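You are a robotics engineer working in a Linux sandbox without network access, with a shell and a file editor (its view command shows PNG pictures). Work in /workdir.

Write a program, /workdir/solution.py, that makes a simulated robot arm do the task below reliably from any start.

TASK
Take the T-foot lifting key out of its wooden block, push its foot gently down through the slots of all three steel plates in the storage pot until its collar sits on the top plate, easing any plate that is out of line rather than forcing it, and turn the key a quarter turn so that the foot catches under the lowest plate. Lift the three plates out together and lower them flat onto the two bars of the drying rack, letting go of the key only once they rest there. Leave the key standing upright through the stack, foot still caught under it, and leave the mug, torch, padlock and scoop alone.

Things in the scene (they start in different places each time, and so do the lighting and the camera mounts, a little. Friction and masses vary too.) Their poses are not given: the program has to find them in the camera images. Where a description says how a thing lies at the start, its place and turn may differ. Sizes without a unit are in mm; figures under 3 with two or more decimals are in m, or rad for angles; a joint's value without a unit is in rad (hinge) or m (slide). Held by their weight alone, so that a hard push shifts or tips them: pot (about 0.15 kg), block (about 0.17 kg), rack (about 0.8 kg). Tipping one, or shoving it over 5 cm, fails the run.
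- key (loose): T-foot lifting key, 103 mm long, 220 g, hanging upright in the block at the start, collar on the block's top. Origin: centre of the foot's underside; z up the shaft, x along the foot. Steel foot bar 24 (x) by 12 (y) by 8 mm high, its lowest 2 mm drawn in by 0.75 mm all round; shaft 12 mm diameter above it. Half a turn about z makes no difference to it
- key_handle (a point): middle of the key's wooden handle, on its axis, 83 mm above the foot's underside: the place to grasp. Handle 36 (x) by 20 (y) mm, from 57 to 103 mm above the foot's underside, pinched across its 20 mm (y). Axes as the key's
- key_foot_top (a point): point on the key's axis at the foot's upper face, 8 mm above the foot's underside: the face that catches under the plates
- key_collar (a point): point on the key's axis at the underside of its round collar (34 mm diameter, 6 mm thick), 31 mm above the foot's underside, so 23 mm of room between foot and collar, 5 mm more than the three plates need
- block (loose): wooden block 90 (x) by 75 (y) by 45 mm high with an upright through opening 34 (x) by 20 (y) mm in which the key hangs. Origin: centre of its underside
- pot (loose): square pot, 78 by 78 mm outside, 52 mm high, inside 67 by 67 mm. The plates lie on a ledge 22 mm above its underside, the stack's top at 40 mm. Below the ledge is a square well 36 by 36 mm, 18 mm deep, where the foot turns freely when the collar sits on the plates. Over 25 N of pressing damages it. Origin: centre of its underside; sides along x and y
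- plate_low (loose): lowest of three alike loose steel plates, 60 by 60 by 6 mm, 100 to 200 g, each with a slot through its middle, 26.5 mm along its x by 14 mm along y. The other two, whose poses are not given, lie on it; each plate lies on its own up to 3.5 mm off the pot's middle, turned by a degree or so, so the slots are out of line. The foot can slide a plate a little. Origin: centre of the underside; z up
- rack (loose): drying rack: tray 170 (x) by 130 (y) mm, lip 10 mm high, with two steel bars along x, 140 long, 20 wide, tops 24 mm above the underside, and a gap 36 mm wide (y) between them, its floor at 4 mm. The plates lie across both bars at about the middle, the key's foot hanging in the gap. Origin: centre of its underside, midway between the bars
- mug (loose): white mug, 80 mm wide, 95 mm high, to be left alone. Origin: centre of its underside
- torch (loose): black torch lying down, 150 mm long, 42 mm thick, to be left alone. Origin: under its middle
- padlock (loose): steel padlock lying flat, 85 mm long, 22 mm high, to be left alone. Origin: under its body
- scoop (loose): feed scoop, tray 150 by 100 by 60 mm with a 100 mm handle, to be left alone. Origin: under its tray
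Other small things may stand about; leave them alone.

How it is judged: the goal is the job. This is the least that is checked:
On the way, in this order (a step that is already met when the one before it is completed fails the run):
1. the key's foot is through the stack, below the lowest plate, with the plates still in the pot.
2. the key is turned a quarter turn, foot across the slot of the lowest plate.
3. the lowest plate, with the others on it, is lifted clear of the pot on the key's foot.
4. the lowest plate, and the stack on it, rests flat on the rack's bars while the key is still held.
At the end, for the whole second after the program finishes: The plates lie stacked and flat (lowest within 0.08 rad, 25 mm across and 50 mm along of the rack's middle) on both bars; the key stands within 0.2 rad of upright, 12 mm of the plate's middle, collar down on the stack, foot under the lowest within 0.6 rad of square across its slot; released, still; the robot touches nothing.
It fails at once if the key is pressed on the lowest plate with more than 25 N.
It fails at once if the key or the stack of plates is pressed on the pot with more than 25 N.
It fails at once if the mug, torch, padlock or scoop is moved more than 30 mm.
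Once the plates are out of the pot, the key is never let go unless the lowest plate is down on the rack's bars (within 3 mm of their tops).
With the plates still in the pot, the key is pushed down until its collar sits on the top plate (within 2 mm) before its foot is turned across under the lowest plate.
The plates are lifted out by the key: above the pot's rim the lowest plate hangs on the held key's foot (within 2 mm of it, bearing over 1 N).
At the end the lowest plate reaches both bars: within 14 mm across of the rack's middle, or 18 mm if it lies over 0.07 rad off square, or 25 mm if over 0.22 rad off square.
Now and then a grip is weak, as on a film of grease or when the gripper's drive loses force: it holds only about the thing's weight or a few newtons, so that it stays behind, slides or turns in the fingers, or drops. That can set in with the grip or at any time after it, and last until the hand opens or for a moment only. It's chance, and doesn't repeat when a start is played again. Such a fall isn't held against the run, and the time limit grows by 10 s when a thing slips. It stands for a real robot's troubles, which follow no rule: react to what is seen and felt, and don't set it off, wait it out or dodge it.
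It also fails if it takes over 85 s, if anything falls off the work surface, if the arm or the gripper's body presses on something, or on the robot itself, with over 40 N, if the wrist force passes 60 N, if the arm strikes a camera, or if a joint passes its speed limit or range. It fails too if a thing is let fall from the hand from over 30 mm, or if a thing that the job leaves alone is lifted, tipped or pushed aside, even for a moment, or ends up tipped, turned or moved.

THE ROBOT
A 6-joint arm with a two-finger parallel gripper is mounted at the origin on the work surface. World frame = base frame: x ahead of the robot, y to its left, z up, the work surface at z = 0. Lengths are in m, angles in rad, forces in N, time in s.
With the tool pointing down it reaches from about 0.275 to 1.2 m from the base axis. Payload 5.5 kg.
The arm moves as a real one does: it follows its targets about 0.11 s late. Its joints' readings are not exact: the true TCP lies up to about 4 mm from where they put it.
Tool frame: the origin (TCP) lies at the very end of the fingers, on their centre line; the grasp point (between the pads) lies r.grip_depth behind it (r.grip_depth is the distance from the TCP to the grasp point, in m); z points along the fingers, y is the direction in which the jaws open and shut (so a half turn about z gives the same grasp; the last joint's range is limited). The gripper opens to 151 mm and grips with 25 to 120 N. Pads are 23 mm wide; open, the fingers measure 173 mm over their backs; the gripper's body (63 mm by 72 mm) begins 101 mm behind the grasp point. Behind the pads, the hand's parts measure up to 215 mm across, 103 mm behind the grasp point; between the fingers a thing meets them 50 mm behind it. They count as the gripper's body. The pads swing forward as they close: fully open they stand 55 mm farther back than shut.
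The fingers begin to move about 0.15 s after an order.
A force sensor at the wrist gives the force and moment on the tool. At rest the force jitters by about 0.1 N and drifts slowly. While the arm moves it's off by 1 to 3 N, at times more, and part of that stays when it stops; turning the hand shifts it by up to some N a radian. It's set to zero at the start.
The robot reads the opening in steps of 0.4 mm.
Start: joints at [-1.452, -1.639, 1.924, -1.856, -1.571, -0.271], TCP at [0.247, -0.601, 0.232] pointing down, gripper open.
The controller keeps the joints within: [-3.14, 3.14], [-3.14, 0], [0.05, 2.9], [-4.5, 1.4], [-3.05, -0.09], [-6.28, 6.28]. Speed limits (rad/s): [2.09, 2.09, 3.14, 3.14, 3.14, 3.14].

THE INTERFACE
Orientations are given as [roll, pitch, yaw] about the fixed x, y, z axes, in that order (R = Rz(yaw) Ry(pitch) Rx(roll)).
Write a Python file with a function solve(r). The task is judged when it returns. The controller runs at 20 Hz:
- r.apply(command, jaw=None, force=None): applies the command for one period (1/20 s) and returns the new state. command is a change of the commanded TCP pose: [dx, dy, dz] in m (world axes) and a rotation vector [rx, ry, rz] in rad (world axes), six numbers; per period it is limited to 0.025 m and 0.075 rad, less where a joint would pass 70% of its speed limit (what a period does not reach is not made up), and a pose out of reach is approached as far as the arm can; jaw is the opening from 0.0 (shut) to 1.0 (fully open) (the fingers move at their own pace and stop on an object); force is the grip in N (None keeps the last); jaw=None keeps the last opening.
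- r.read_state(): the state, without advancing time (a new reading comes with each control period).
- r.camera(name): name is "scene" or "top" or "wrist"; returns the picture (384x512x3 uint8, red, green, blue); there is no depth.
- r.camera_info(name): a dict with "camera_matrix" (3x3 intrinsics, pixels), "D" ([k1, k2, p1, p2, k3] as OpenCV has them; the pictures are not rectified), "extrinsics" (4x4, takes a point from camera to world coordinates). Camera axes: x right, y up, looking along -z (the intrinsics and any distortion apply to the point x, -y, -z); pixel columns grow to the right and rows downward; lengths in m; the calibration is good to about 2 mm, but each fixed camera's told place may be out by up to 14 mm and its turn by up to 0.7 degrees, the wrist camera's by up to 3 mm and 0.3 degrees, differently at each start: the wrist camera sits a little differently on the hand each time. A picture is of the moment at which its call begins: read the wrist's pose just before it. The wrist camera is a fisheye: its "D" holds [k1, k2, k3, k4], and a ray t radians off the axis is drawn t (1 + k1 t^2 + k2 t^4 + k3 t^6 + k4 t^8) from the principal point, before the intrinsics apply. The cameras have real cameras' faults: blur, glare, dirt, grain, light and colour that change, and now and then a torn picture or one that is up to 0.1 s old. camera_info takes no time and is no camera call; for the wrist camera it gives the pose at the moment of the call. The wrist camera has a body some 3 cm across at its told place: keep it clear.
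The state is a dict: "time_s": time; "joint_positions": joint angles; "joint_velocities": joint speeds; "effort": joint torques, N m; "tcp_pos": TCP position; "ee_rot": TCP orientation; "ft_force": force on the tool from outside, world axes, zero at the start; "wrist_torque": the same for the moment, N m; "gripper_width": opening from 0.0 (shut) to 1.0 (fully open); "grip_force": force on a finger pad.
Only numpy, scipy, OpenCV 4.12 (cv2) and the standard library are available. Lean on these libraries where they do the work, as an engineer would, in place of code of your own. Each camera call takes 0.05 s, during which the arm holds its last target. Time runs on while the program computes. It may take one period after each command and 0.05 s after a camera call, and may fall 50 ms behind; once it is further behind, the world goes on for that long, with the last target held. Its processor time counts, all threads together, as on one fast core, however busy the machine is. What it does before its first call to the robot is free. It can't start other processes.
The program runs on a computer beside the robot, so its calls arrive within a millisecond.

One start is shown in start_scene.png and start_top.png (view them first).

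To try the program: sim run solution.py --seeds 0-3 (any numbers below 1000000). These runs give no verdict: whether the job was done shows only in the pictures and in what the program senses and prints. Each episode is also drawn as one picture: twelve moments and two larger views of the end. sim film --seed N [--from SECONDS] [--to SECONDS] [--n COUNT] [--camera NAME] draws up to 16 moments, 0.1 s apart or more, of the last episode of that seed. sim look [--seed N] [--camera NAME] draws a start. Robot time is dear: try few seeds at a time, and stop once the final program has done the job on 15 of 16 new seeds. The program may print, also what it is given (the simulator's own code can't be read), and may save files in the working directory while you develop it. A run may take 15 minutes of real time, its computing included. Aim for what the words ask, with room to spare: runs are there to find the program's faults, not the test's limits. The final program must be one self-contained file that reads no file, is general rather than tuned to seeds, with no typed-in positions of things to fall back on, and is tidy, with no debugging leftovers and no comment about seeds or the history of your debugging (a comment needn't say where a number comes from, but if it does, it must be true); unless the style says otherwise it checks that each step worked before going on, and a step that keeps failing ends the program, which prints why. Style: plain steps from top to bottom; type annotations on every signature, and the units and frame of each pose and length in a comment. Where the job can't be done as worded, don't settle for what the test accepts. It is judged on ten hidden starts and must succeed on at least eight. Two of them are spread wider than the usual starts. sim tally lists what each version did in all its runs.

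View /workdir/start_scene.png

View /workdir/start_top.png

```bash
cd /workdir; ls -la; sim --help; sim run --help; sim look --help; sim film --help; nproc; python3 -c "import cv2,scipy,numpy;print(cv2.__version__,scipy.__version__,numpy.__version__)"
```

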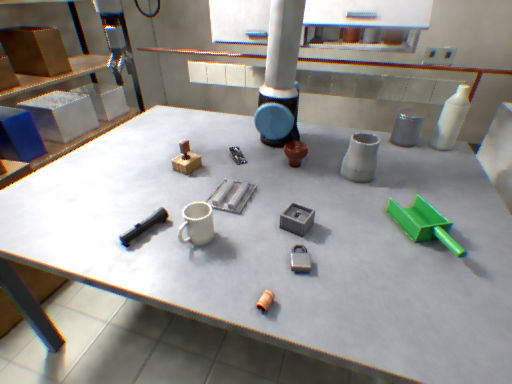

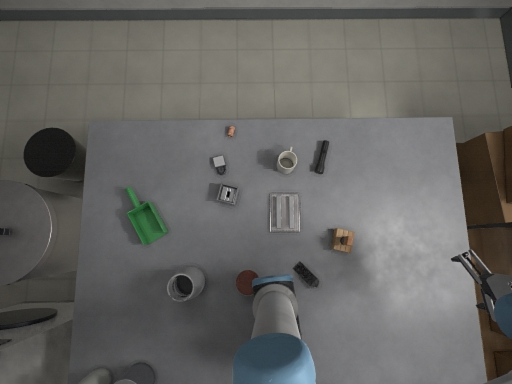

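```text
total 472
drwxr-xr-x  3 agent agent   4096 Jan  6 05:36 .
drwxr-xr-x 23 root  root    4096 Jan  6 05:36 ..
drwxr-xr-x  2 agent agent   4096 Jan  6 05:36 pics
-rw-r--r--  1 agent agent 265081 Jan  1  1970 start_scene.png
-rw-r--r--  1 agent agent 203816 Jan  1  1970 start_top.png
usage: sim [-h] {run,look,film,tally} ...

positional arguments:
  {run,look,film,tally}

options:
  -h, --help            show this help message and exit
usage: sim run [-h] [--seeds SEEDS] [--film] program

positional arguments:
  program

options:
  -h, --help     show this help message and exit
  --seeds SEEDS
  --film
usage: sim look [-h] [--seed SEED] [--camera CAMERA]

options:
  -h, --help       show this help message and exit
  --seed SEED
  --camera CAMERA
usage: sim film [-h] [--seed SEED] [--from START] [--to STOP] [--n N]
                [--camera CAMERA]

options:
  -h, --help       show this help message and exit
  --seed SEED
  --from START
  --to STOP
  --n N
  --camera CAMERA
4
4.12.0 1.16.1 2.3.5
```

```bash
cd /workdir; for s in 0 1 2 3 4 5 6 7; do sim look --seed $s --camera top; done; sim look --seed 0 --camera wrist; sim look --seed 1; ls pics; sim tally
```

```text
picture: /workdir/pics/look_1.png
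picture: /workdir/pics/look_2.png
picture: /workdir/pics/look_3.png
picture: /workdir/pics/look_4.png
picture: /workdir/pics/look_5.png
picture: /workdir/pics/look_6.png
picture: /workdir/pics/look_7.png
picture: /workdir/pics/look_8.png
picture: /workdir/pics/look_9.png
picture: /workdir/pics/look_10.png
look_1.png
look_10.png
look_2.png
look_3.png
look_4.png
look_5.png
look_6.png
look_7.png
look_8.png
look_9.png
no runs yet
```

```bash
cd /workdir; mkdir -p dev; python3 -c "
import cv2,numpy as np
ims=[cv2.imread(f'pics/look_{i}.png') for i in range(1,11)]
print([i.shape for i in ims])
cv2.imwrite('dev/m.png',np.vstack([np.hstack(ims[i:i+3]) for i in (0,3,6)]))
"
```

View /workdir/dev/m.png

```text
[(384, 512, 3), (384, 512, 3), (384, 512, 3), (384, 512, 3), (384, 512, 3), (384, 512, 3), (384, 512, 3), (384, 512, 3), (384, 512, 3), (384, 512, 3)]
```

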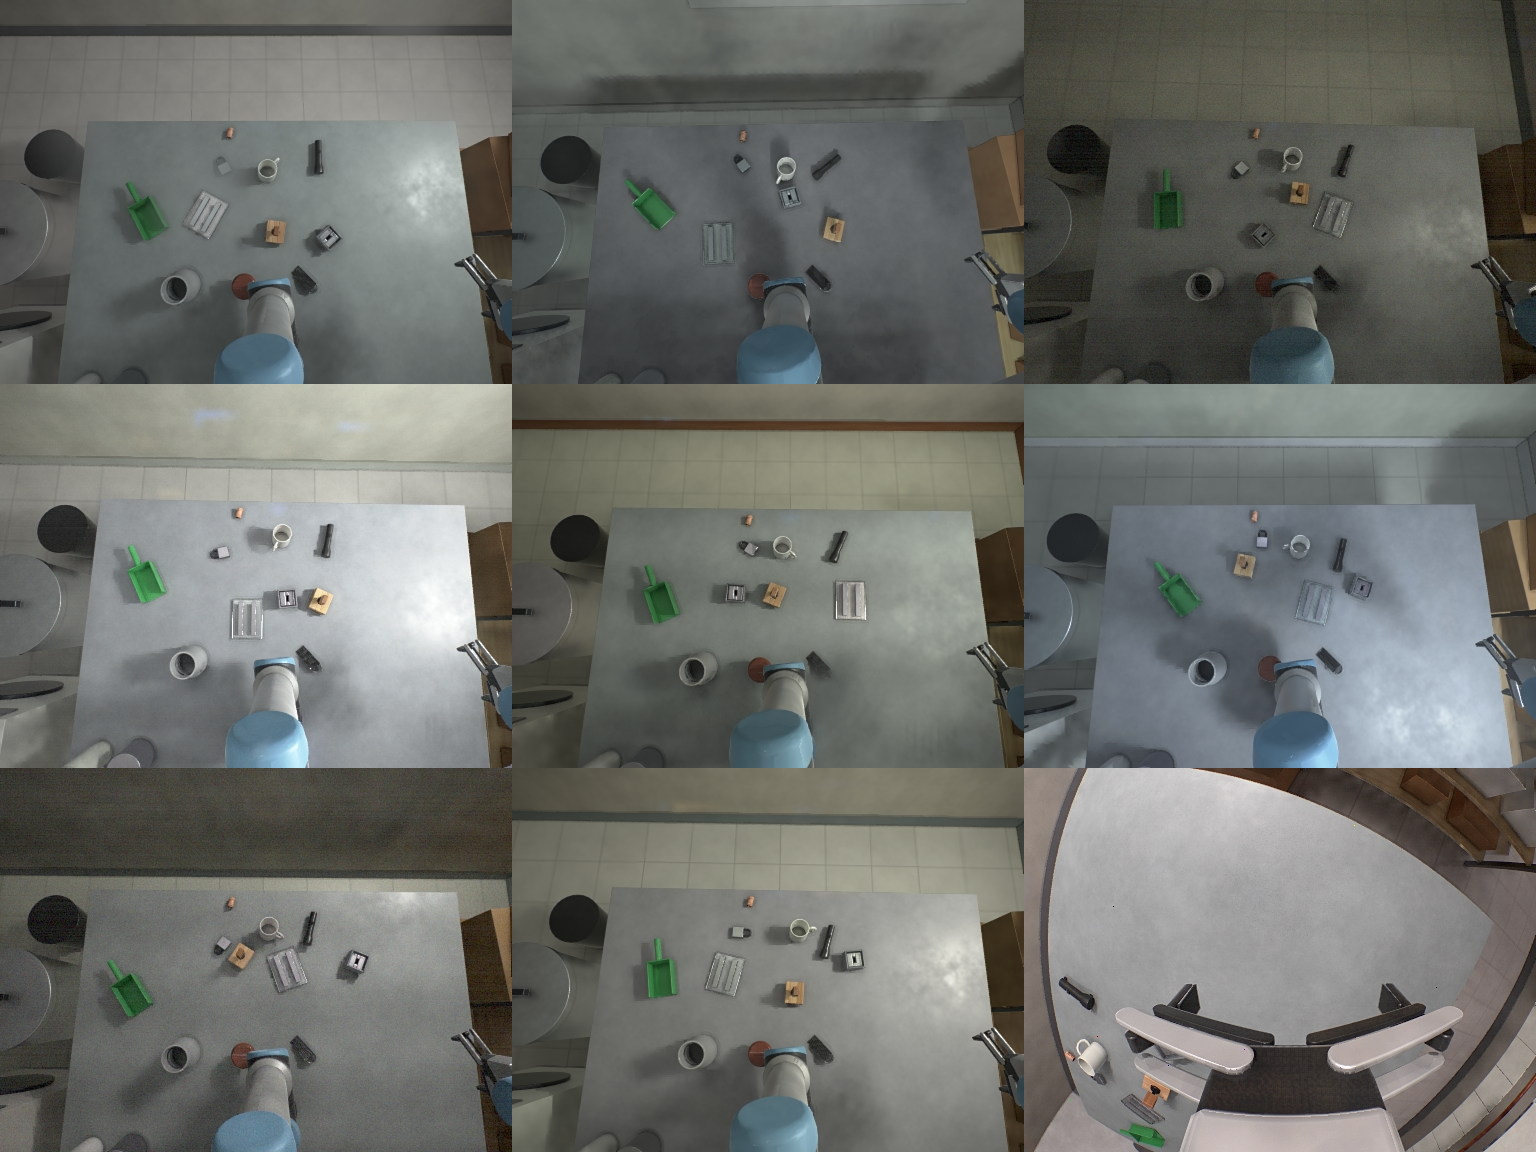

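```bash
cd /workdir; cat > dev/p0.py <<'E'
import numpy as np, cv2, pickle
from scipy.spatial.transform import Rotation as Ro
def solve(r):
    np.set_printoptions(precision=4,suppress=True)
    s=r.read_state(); print(s); print(r.grip_depth)
    d={}
    for n in ('scene','top','wrist'):
        i=r.camera_info(n); print(n,i); d[n]=(i,r.camera(n))
    T=np.eye(4);T[:3,:3]=Ro.from_euler('xyz',s['ee_rot']).as_matrix();T[:3,3]=s['tcp_pos']
    print(T);print(np.linalg.inv(T)@np.array(d['wrist'][0]['extrinsics']))
    for k in range(30):
        s=r.apply([0]*6,jaw=0.0); print(s['time_s'],s['gripper_width'],s['grip_force'],np.array(s['tcp_pos']),np.array(s['ft_force']))
    d['w2']=(r.camera_info('wrist'),r.camera('wrist'))
    pickle.dump(d,open('dev/p0.pkl','wb'))
E
sim run dev/p0.py --seeds 0; ls . dev pics
```

```text
seed 0: ran (3.0 s)
  peaks (forces smoothed over 0.04 s; joint_speed as a share of its limit): {'wrist_N': 0.25, 'joint_speed': 0.0}
  printed:
    {'time_s': 0.0, 'joint_positions': array([-1.452 , -1.6387,  1.9242, -1.8563, -1.5708, -0.271 ]), 'joint_velocities': array([ 0.0008, -0.0004, -0.0011, -0.0007, -0.0005, -0.0001]), 'effort': array([  0.0065, -40.5898, -47.2529,  -4.5384,  -0.0107,   0.0037]), 'tcp_pos': array([ 0.247 , -0.6013,  0.232 ]), 'ee_rot': array([ 3.1416,  0.    , -1.181 ]), 'ft_force': array([0., 0., 0.]), 'wrist_torque': array([-0.0001, -0.0008,  0.0005]), 'grip_force': 0.0, 'gripper_width': 0.9995424403183025}
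    0.018
    scene {'camera_matrix': array([[294.144,   0.   , 255.5  ],
           [  0.   , 294.144, 191.5  ],
           [  0.   ,   0.   ,   1.   ]]), 'D': array([0., 0., 0., 0., 0.]), 'extrinsics': array([[-0.3146, -0.5738,  0.7562,  1.2583],
           [ 0.9491, -0.2013,  0.2422,  0.2973],
           [ 0.0133,  0.7939,  0.6079,  0.6346],
           [ 0.    ,  0.    ,  0.    ,  1.    ]])}
    top {'camera_matrix': array([[279.4773,   0.    , 258.604 ],
           [  0.    , 279.4773, 194.6893],
           [  0.    ,   0.    ,   1.    ]]), 'D': array([0., 0., 0., 0., 0.]), 'extrinsics': array([[-0.013 ,  0.9834, -0.1812,  0.3852],
           [-0.9999, -0.0126,  0.0034,  0.0659],
           [ 0.0011,  0.1812,  0.9834,  1.2099],
           [ 0.    ,  0.    ,  0.    ,  1.    ]])}
    wrist {'camera_matrix': array([[239.696 ,   0.    , 264.1496],
           [  0.    , 239.792 , 190.876 ],
           [  0.    ,   0.    ,   1.    ]]), 'D': array([-0.0232, -0.0004, -0.0001, -0.0005]), 'extrinsics': array([[-0.925 ,  0.3587,  0.1253,  0.2806],
           [-0.3799, -0.8734, -0.3047, -0.6836],
           [ 0.0001, -0.3295,  0.9442,  0.4554],
           [ 0.    ,  0.    ,  0.    ,  1.    ]])}
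    [[ 0.38   -0.925  -0.      0.247 ]
     [-0.925  -0.38    0.     -0.6013]
     [-0.      0.     -1.      0.232 ]
     [ 0.      0.      0.      1.    ]]
    [[-0.0001  0.9442  0.3295  0.0889]
     [ 1.      0.0001 -0.0001  0.0002]
     [-0.0001  0.3295 -0.9442 -0.2234]
     [ 0.      0.      0.      1.    ]]
    0.2 0.9995424403183025 0.0 [ 0.247  -0.6013  0.232 ] [-0.2164 -0.0525 -0.2356]
    0.25 0.9995424403183025 0.0 [ 0.247  -0.6013  0.232 ] [-0.1012 -0.1631  0.0301]
    0.3 0.9995424403183025 0.0 [ 0.247  -0.6013  0.232 ] [-0.0856  0.0368 -0.0647]
    0.35 0.97145225464191 0.0 [ 0.247  -0.6013  0.232 ] [0.0822 0.2634 0.0554]
    0.4 0.9339986737400531 0.0 [ 0.247  -0.6013  0.232 ] [0.045  0.1166 0.0551]
    0.45 0.8895225464190982 0.0 [ 0.247  -0.6013  0.232 ] [ 0.1238 -0.0484  0.07  ]
    0.5 0.8427055702917773 0.0 [ 0.247  -0.6013  0.232 ] [ 0.0049 -0.0416 -0.01  ]
    0.55 0.7865251989389921 0.0 [ 0.247  -0.6013  0.232 ] [-0.0527 -0.1636 -0.0585]
    0.6 0.7280039787798409 0.0 [ 0.247  -0.6013  0.232 ] [-0.0137 -0.1289  0.0432]
    0.65 0.6624602122015916 0.0 [ 0.247  -0.6013  0.232 ] [-0.0271  0.0241  0.0652]
    0.7 0.5945755968169762 0.0 [ 0.247  -0.6013  0.232 ] [-0.1738 -0.079  -0.1181]
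    0.75 0.5337135278514589 0.0 [ 0.247  -0.6013  0.232 ] [0.1536 0.0247 0.0149]
    0.8 0.4798740053050398 0.0 [ 0.247  -0.6013  0.232 ] [-0.1544  0.064   0.0655]
    0.85 0.4283753315649868 0.0 [ 0.247  -0.6013  0.232 ] [-0.0099 -0.0736 -0.1466]
    0.9 0.3745358090185677 0.0 [ 0.247  -0.6013  0.232 ] [0.0223 0.0071 0.0067]
    0.95 0.3206962864721486 0.0 [ 0.247  -0.6013  0.232 ] [-0.0268 -0.2096 -0.0061]
    1.0 0.2691976127320955 0.0 [ 0.247  -0.6013  0.232 ] [ 0.03   -0.0099 -0.194 ]
    1.05 0.21535809018567645 0.0 [ 0.247  -0.6013  0.232 ] [-0.1047 -0.1817 -0.203 ]
    1.1 0.16151856763925732 0.0 [ 0.247  -0.6013  0.232 ] [-0.0242  0.0147 -0.1021]
    1.15 0.11001989389920426 0.0 [ 0.247  -0.6013  0.232 ] [ 0.0354  0.012  -0.1304]
    1.2 0.056180371352785155 0.0 [ 0.247  -0.6013  0.232 ] [ 0.0788  0.1147 -0.1542]
    1.25 0.007022546419098144 0.0 [ 0.247  -0.6013  0.232 ] [-0.0549  0.0291 -0.1139]
    1.3 0.0 0.0 [ 0.247  -0.6013  0.232 ] [ 0.0839 -0.0668 -0.0413]
    1.35 0.0 0.0 [ 0.247  -0.6013  0.232 ] [ 0.1288 -0.2094  0.0822]
    1.4 0.0 0.0 [ 0.247  -0.6013  0.232 ] [ 0.0822  0.0486 -0.0922]
    1.45 -0.0 0.0 [ 0.247  -0.6013  0.232 ] [-0.0602  0.0313  0.0958]
    1.5 0.0 0.0 [ 0.247  -0.6013  0.232 ] [-0.1194  0.0056 -0.068 ]
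    1.55 0.0 0.0 [ 0.247  -0.6013  0.232 ] [ 0.0966 -0.0889 -0.0509]
    1.6 0.0 0.0 [ 0.247  -0.6013  0.232 ] [-0.0551  0.1907 -0.2367]
    1.65 0.0 0.0 [ 0.247  -0.6013  0.232 ] [0.0028 0.2568 0.0093]
seed 0 drawn, picture: /workdir/pics/film_1_0.png
1 run
.:
dev
pics
start_scene.png
start_top.png

dev:
m.png
p0.pkl
p0.py

pics:
film_1_0.png
look_1.png
look_10.png
look_2.png
look_3.png
look_4.png
look_5.png
look_6.png
look_7.png
look_8.png
look_9.png
```

View /workdir/pics/film_1_0.png

```bash
cd /workdir; python3 -c "
import cv2,numpy as np,pickle
d=pickle.load(open('dev/p0.pkl','rb'))
i,im=d['top']
E=i['extrinsics'];K=i['camera_matrix']
xs=np.arange(0.9,0.2,-0.001);ys=np.arange(0.5,-0.5,-0.001)
X,Y=np.meshgrid(xs,ys,indexing='ij')
P=np.stack([X,Y,0*X+0.02],-1)
c=(P-E[:3,3])@E[:3,:3]
u=K[0,0]*c[...,0]/-c[...,2]+K[0,2];v=K[1,1]*c[...,1]/c[...,2]+K[1,2]
o=cv2.remap(im,u.astype('f4'),v.astype('f4'),cv2.INTER_CUBIC)
w=np.zeros((o.shape[0],512,3),'u1');w[:384]=d['w2'][1]
cv2.imwrite('dev/m.png',np.hstack([o,w])[...,::-1])
"
```

View /workdir/dev/m.png

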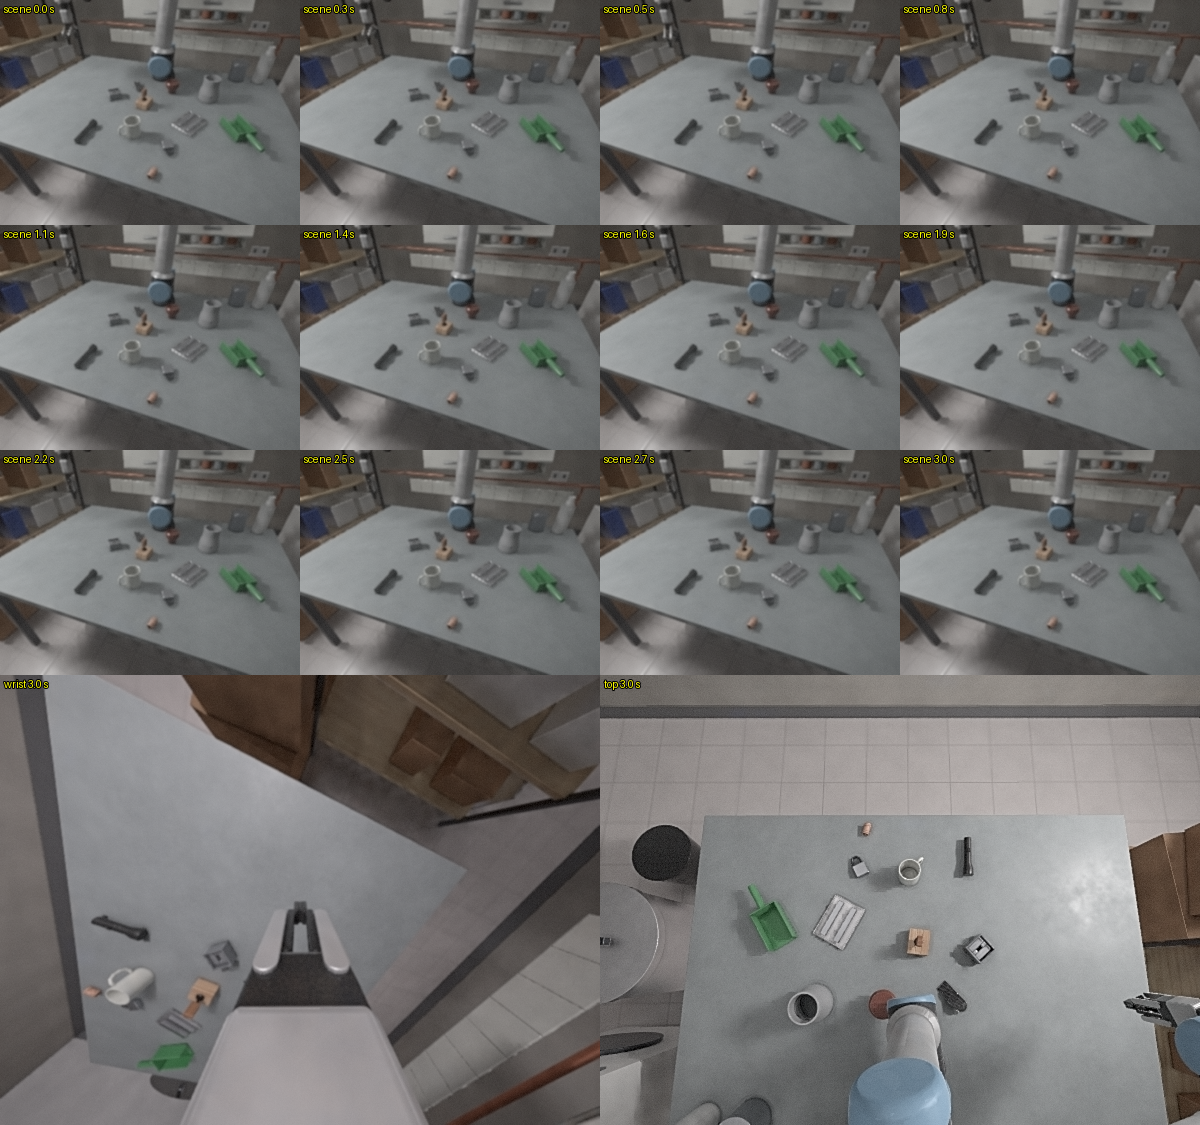

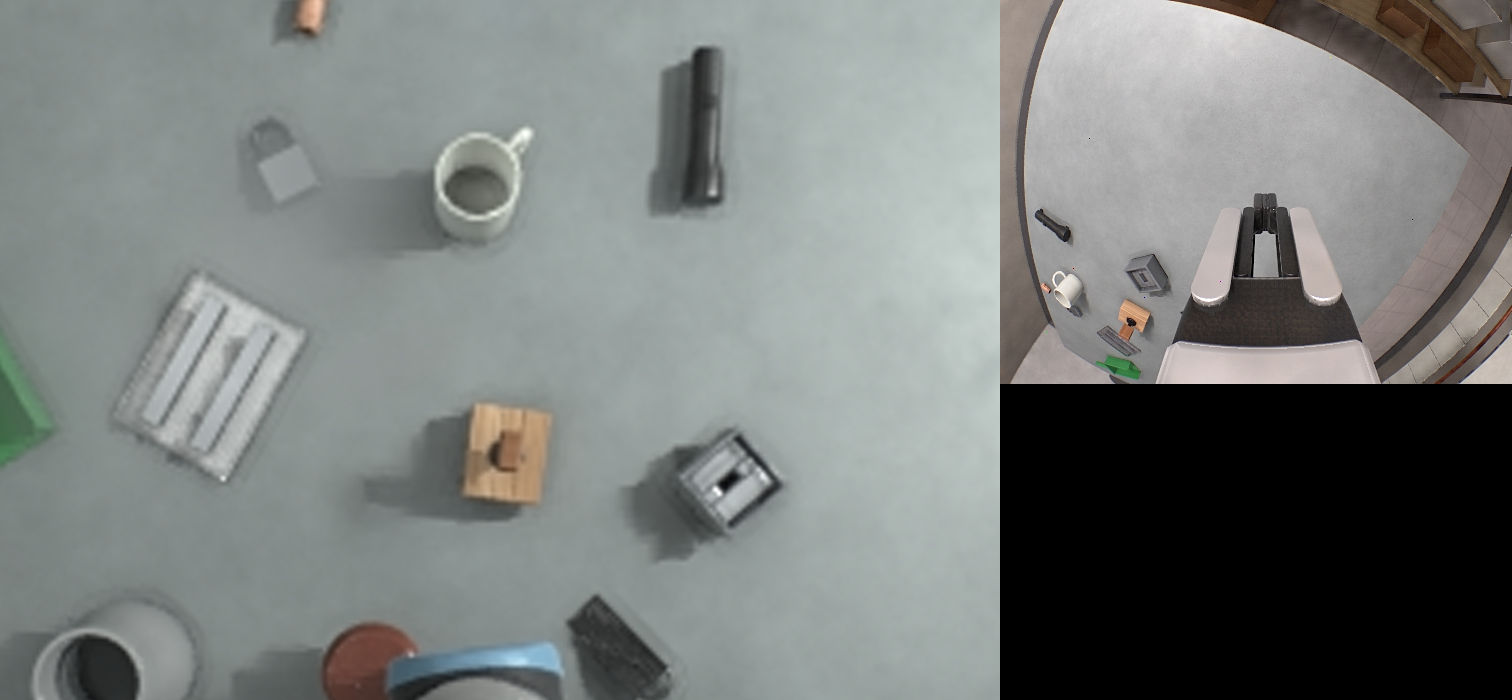

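```bash
cd /workdir; cat > dev/lib.txt <<'E'
import numpy as np, cv2, pickle, os, time
from scipy.spatial.transform import Rotation as Ro
np.set_printoptions(precision=4,suppress=True,linewidth=200)
def down(yaw): return Ro.from_euler('xyz',[np.pi,0,yaw])
class A:
    def __init__(s,r):
        s.r=r; s.s=r.read_state(); s.p=np.array(s.s['tcp_pos']); s.yaw=s.s['ee_rot'][2]; s.log=[]; s.views=[]
    def step(s,p,yaw,**k):
        s.s=s.r.apply([*(p-s.p),0,0,yaw-s.yaw],**k); s.p=np.array(p); s.yaw=yaw; s.log.append((s.p,yaw,s.s))
    def move(s,p,yaw,v=0.4,settle=6,**k):
        p=np.array(p,float);p0=s.p.copy();y0=s.yaw
        d=np.linalg.norm(p-p0)
        T=max(1.57*d/v,1.57*abs(yaw-y0)/1.45,np.sqrt(5*d/1.5),0.05)
        n=int(np.ceil(T*20))
        for i in range(1,n+1):
            a=.5-.5*np.cos(np.pi*i/n); s.step(p0+a*(p-p0),y0+a*(yaw-y0),**k)
        s.wait(settle)
    def wait(s,n,**k):
        for i in range(n): s.step(s.p,s.yaw,**k)
    def snap(s,tag,cam='wrist',n=2):
        for i in range(n): s.views.append((tag,cam,s.r.read_state(),s.r.camera_info(cam),s.r.camera(cam)))
    def save(s,name):
        i=0
        while os.path.exists(f'dev/{name}_{i}.pkl'): i+=1
        key=int(abs(s.r.camera_info('top')['extrinsics'][0][3])*1e6)
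        pickle.dump((s.views,s.log),open(f'dev/{name}_{key}.pkl','wb')); print(key)
E
cat dev/lib.txt > dev/p1.py; cat >> dev/p1.py <<'E'
def solve(r):
    a=A(r); a.snap('top','top'); a.snap('scene','scene')
    a.move([0.47,0,0.33],0); a.snap('survey')
    for name,(x,y,yaw,z) in dict(rack=(0.525,0.29,-0.55,0.08),block=(0.445,-0.008,-0.1,0.10),pot=(0.42,-0.225,-0.85,0.06)).items():
        for yw in ([yaw] if name=='rack' else [yaw, yaw+np.pi/2] if name=='block' else [yaw+np.pi,yaw+np.pi/2,yaw]):
            a.move([x-0.089*np.cos(yw),y-0.089*np.sin(yw),0.12],yw,settle=0)
            a.move([x-0.089*np.cos(yw),y-0.089*np.sin(yw),max(z,0.07)],yw); a.snap(name,n=3)
            print(name,a.s['time_s'],a.p-a.s['tcp_pos'],a.s['ft_force'])
    a.save('p1')
E
sim run dev/p1.py --seeds 0; ls dev
```

```text
seed 0: ran (18.65 s)
  peaks (forces smoothed over 0.04 s; joint_speed as a share of its limit): {'wrist_N': 2.02, 'joint_speed': 0.57}
  printed:
    rack 5.45 [0. 0. 0.] [-0.7477  0.0516  0.0788]
    block 7.6 [ 0. -0. -0.] [-1.1381 -0.4464  0.0653]
    block 10.1 [ 0. -0. -0.] [-1.1198 -2.2765  0.2787]
    pot 11.9 [ 0. -0.  0.] [ 0.1685 -2.4011 -0.0694]
    pot 14.55 [ 0. -0.  0.] [-1.4896 -1.3388  0.1715]
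    pot 17.2 [ 0. -0. -0.] [-0.3372 -0.0896  0.2837]
    385202
seed 0 drawn, picture: /workdir/pics/film_2_0.png
1 run
lib.txt
m.png
p0.pkl
p0.py
p1.py
p1_385202.pkl
```

```bash
cd /workdir; cat > dev/v.py <<'E'
import cv2,numpy as np,pickle
np.set_printoptions(precision=4,suppress=True,linewidth=200)
def proj(i,P):
    E=i['extrinsics'];K=i['camera_matrix'];D=i['D']
    c=(P-E[:3,3])@E[:3,:3]*[1,-1,-1]
    if len(D)==4:
        r=np.hypot(c[...,0],c[...,1])+1e-12;t=np.arctan2(r,c[...,2]);t2=t*t
        s=t*(1+t2*(D[0]+t2*(D[1]+t2*(D[2]+t2*D[3]))))/r
    else: s=1/c[...,2]
    return np.stack([K[0,0]*c[...,0]*s+K[0,2],K[1,1]*c[...,1]*s+K[1,2]],-1)
def ortho(i,im,cx,cy,z,hx,hy,res):
    X,Y=np.meshgrid(np.arange(cx+hx,cx-hx+1e-9,-res),np.arange(cy+hy,cy-hy+1e-9,-res),indexing='ij')
    return cv2.remap(im,proj(i,np.stack([X,Y,0*X+z],-1)).astype('f4'),None,cv2.INTER_CUBIC)
E
cd dev; python3 -c "
from v import *
V,L=pickle.load(open('p1_385202.pkl','rb'))
ims=[V[k][4] for k in (4,6,9,12,15,21)]
cv2.imwrite('m.png',np.vstack([np.hstack(ims[:3]),np.hstack(ims[3:])])[...,::-1])
ims=[cv2.resize(V[k][4][45:173,200:328],None,fx=4,fy=4,interpolation=cv2.INTER_CUBIC) for k in (9,12,15,18,21,22)]
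cv2.imwrite('m2.png',np.vstack([np.hstack(ims[:3]),np.hstack(ims[3:])])[...,::-1])
"
```

View /workdir/dev/m.png

View /workdir/dev/m2.png

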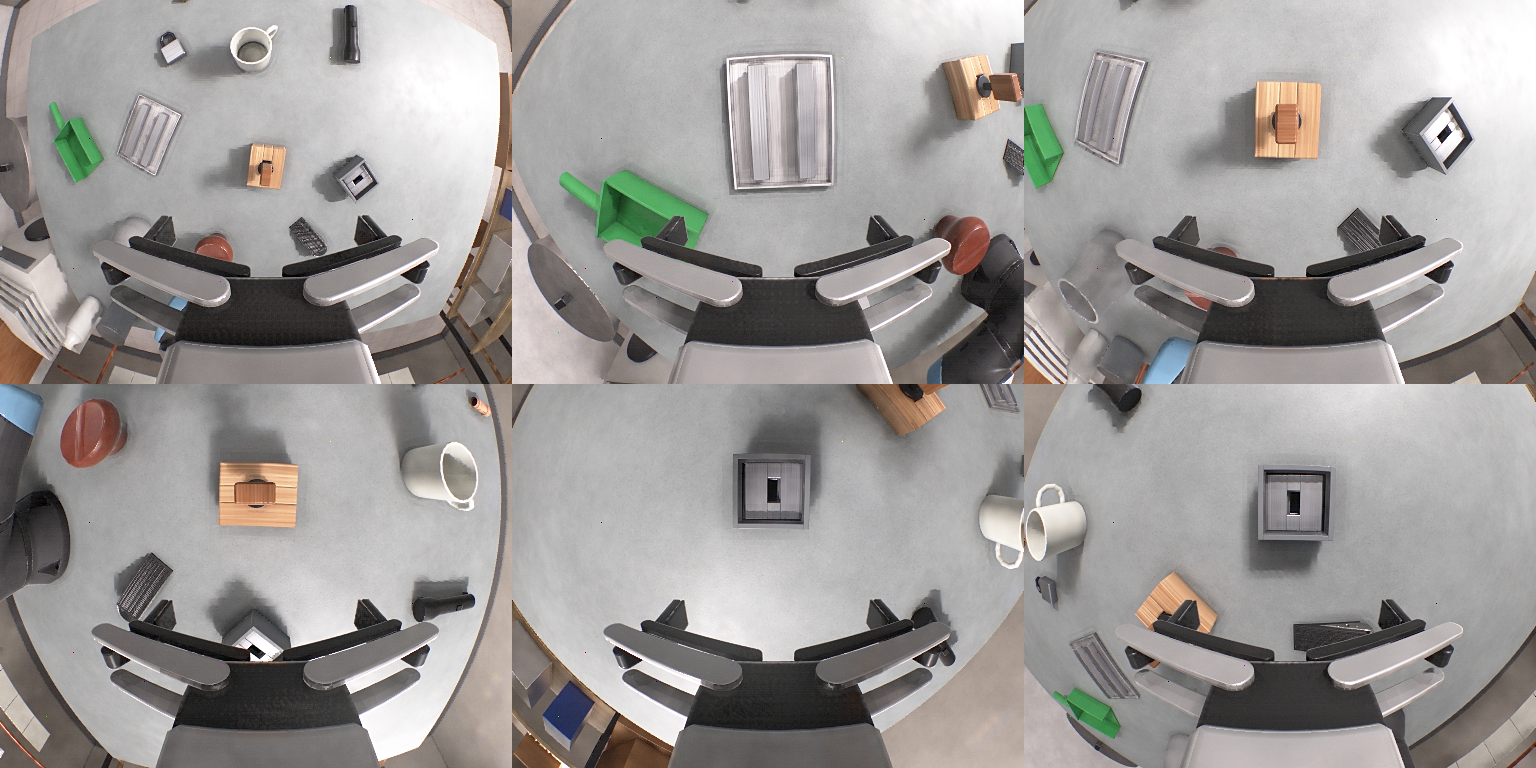

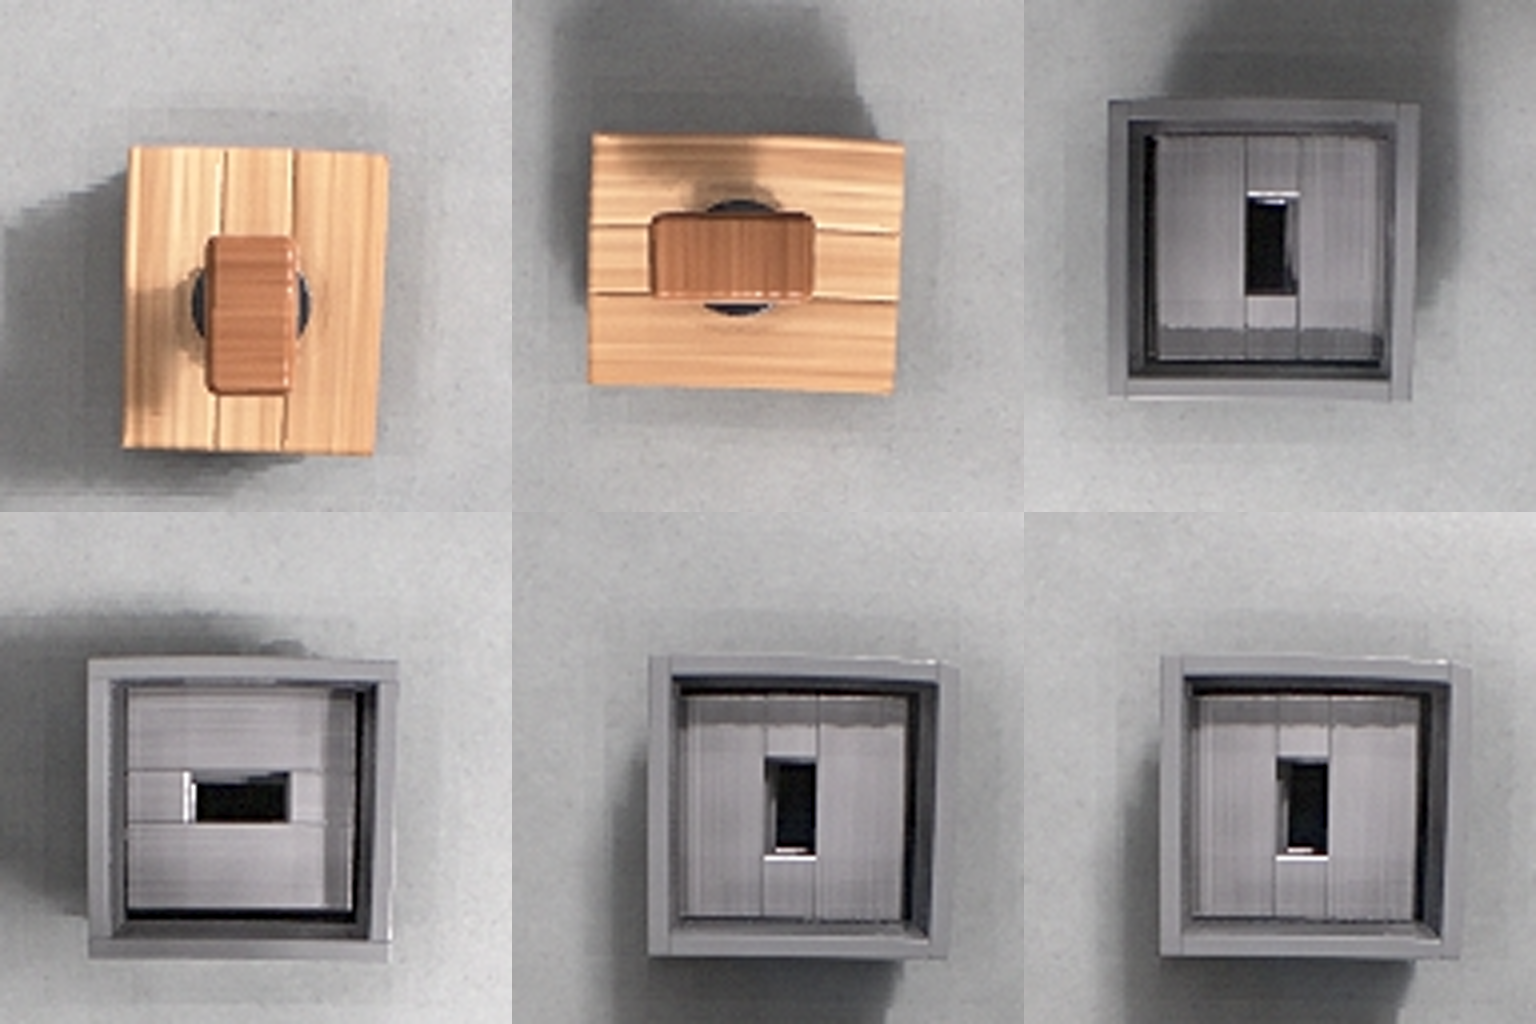

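```bash
cd /workdir; cat dev/lib.txt > dev/p2.py; cat >> dev/p2.py <<'E'
def solve(r):
    a=A(r); a.snap('top','top',3); a.snap('scene','scene',1)
    a.move([0.43,0,0.33],0,v=0.48); a.snap('survey',n=3)
    print(a.s['time_s'],a.p-a.s['tcp_pos'])
    a.save('p2')
E
sim run dev/p2.py --seeds 1-6 | grep -v drawn; cd dev; python3 -c "
from v import *
import glob,os
ims=[pickle.load(open(f,'rb'))[0][-1][4] for f in sorted(glob.glob('p2_*.pkl'),key=os.path.getmtime)]
cv2.imwrite('m.png',np.vstack([np.hstack(ims[:3]),np.hstack(ims[3:])])[...,::-1])
V,L=pickle.load(open('p1_385202.pkl','rb'))
for p,y,s in L[30:75]: print(round(s['time_s'],2),p-s['tcp_pos'],s['ft_force'],s['wrist_torque'])
"
```

View /workdir/dev/m.png

```text
seed 1: ran (4.05 s)
  peaks (forces smoothed over 0.04 s; joint_speed as a share of its limit): {'wrist_N': 1.3, 'joint_speed': 0.45}
  printed:
    2.6 [ 0.  0. -0.]
    357802
seed 2: ran (4.05 s)
  peaks (forces smoothed over 0.04 s; joint_speed as a share of its limit): {'wrist_N': 1.3, 'joint_speed': 0.45}
  printed:
    2.6 [ 0.  0. -0.]
    376245
seed 3: ran (4.05 s)
  peaks (forces smoothed over 0.04 s; joint_speed as a share of its limit): {'wrist_N': 1.31, 'joint_speed': 0.45}
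  printed:
    2.6 [ 0. -0. -0.]
    388343
seed 4: ran (4.05 s)
  peaks (forces smoothed over 0.04 s; joint_speed as a share of its limit): {'wrist_N': 1.3, 'joint_speed': 0.45}
  printed:
    2.6 [ 0.  0. -0.]
    360499
seed 5: ran (4.05 s)
  peaks (forces smoothed over 0.04 s; joint_speed as a share of its limit): {'wrist_N': 1.3, 'joint_speed': 0.45}
  printed:
    2.6 [ 0.  0. -0.]
    371909
seed 6: ran (4.05 s)
  peaks (forces smoothed over 0.04 s; joint_speed as a share of its limit): {'wrist_N': 1.31, 'joint_speed': 0.45}
  printed:
    2.6 [ 0.  0. -0.]
    395538
6 run
1.75 [0.0127 0.0366 0.0058] [-0.7921  0.8006 -0.3616] [ 0.0483  0.041  -0.0061]
1.8 [0.0125 0.036  0.0057] [-1.5237  0.6249 -0.2652] [0.044  0.0309 0.0091]
1.85 [0.0122 0.0352 0.0056] [-0.1701 -0.0116 -0.488 ] [ 0.0555  0.0223 -0.0067]
1.9 [0.0119 0.0343 0.0055] [-0.3849 -0.032   0.0405] [0.0573 0.0296 0.0097]
1.95 [0.0116 0.0333 0.0053] [ 0.3862  0.0993 -0.4186] [0.0586 0.0157 0.0045]
2.0 [0.0112 0.0321 0.0051] [-0.8076 -0.1193  0.3656] [0.0878 0.0255 0.0167]
2.05 [0.0108 0.0308 0.0049] [0.2711 0.2275 0.1209] [0.064  0.0103 0.0121]
2.1 [0.0103 0.0294 0.0047] [-1.1516  0.2142  0.765 ] [0.0874 0.0172 0.001 ]
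2.15 [0.0098 0.0279 0.0044] [-1.501   0.8186 -0.4156] [0.0859 0.009  0.0134]
2.2 [0.0092 0.0263 0.0042] [-1.978  -0.1264  0.1905] [0.1027 0.0288 0.0128]
2.25 [0.0087 0.0246 0.0039] [-0.6428  0.2487  0.7309] [0.0955 0.0035 0.0149]
2.3 [0.008  0.0227 0.0036] [-1.0376  1.052   0.6744] [ 0.1253  0.0135 -0.0011]
2.35 [0.0074 0.0208 0.0033] [-0.8617  0.255  -0.1793] [ 0.1056 -0.0056  0.0193]
2.4 [0.0067 0.0188 0.003 ] [-0.9147  0.2462 -0.4347] [0.1163 0.0004 0.0126]
2.45 [0.006  0.0168 0.0026] [-1.1547  0.8931 -0.2288] [0.1238 0.0024 0.0205]
2.5 [0.0052 0.0146 0.0023] [-1.3566  0.1876 -0.0374] [ 0.1303 -0.0029  0.0113]
2.55 [0.0045 0.0124 0.002 ] [-1.0807  0.239  -0.0537] [0.1216 0.0007 0.0183]
2.6 [0.0037 0.0102 0.0016] [-1.2346 -0.1082  0.0162] [0.1312 0.0032 0.0149]
2.65 [0.0029 0.0079 0.0012] [-0.6543  0.2843  0.0636] [0.1313 0.0031 0.018 ]
2.7 [0.002  0.0056 0.0009] [-1.0259  0.7369 -0.3702] [0.1372 0.0023 0.0104]
2.75 [0.0012 0.0033 0.0005] [-0.9499  0.6572 -0.3449] [0.1314 0.0039 0.0147]
2.8 [0.0006 0.0015 0.0002] [-0.7379  0.1403 -0.2396] [0.0951 0.0226 0.0202]
2.85 [0.0002 0.0006 0.    ] [-1.2362 -0.4695  0.0194] [0.0413 0.0423 0.0114]
2.9 [0.0001 0.0002 0.    ] [-0.9964 -0.57   -0.0836] [0.0062 0.0391 0.0106]
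2.95 [0.     0.0001 0.    ] [-1.2186 -0.4678 -0.0971] [0.0026 0.0417 0.0042]
3.0 [0. 0. 0.] [-1.2187 -0.8499 -0.063 ] [-0.0073  0.0408  0.0206]
3.05 [0. 0. 0.] [-1.1535 -0.5985 -0.1287] [-0.0164  0.045   0.0045]
3.2 [-0.0001  0.0008 -0.0005] [-1.3247 -0.9356  0.1473] [-0.0583  0.0447  0.0063]
3.25 [-0.0002  0.0028 -0.0018] [-1.0984 -1.3723  0.5428] [-0.1331  0.0386  0.0146]
3.3 [-0.0004  0.0055 -0.0035] [-1.1284 -1.6533  0.4641] [-0.1748  0.0326  0.0092]
3.35 [-0.0007  0.0085 -0.0054] [-1.3526 -2.1897  0.9546] [-0.1953  0.0312  0.0081]
3.4 [-0.0009  0.0116 -0.0073] [-1.5172 -1.9899  1.0357] [-0.1989  0.0459  0.0102]
3.45 [-0.0011  0.0146 -0.0092] [-1.4251 -1.6479  1.2143] [-0.2049  0.0383  0.0149]
3.5 [-0.0013  0.0174 -0.0109] [-0.7224 -1.2059  0.0393] [-0.1865  0.0361  0.0166]
3.55 [-0.0016  0.0202 -0.0126] [-0.7406 -2.2313  0.0536] [-0.1922  0.0422  0.0165]
3.6 [-0.0018  0.0227 -0.0142] [-1.7683 -1.2736 -0.2732] [-0.1855  0.0453  0.0147]
3.65 [-0.002   0.025  -0.0156] [-1.7465 -1.3977  0.0785] [-0.1553  0.042   0.0192]
3.7 [-0.0022  0.027  -0.0169] [-1.1775 -1.7059  0.8566] [-0.1383  0.0481  0.0039]
3.75 [-0.0024  0.0288 -0.0181] [-1.0811 -1.1306  0.1907] [-0.1072  0.0553  0.0054]
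3.8 [-0.0025  0.0304 -0.019 ] [-0.6602 -1.3654  0.9222] [-0.1058  0.0533  0.0114]
3.85 [-0.0027  0.0316 -0.0198] [-0.2262 -1.0157  0.5031] [-0.0727  0.0536  0.011 ]
3.9 [-0.0028  0.0325 -0.0204] [-0.8327 -1.3235 -0.8065] [-0.0587  0.0444  0.0258]
3.95 [-0.0028  0.0332 -0.0208] [-0.9913 -0.0152 -0.2968] [-0.0355  0.0481  0.0104]
4.0 [-0.0029  0.0335 -0.0209] [-2.0164  0.1565 -0.2027] [-0.0208  0.0516  0.0055]
4.05 [-0.0029  0.0335 -0.0209] [-0.7677 -0.4942  0.2314] [-0.0024  0.0525  0.0052]
```

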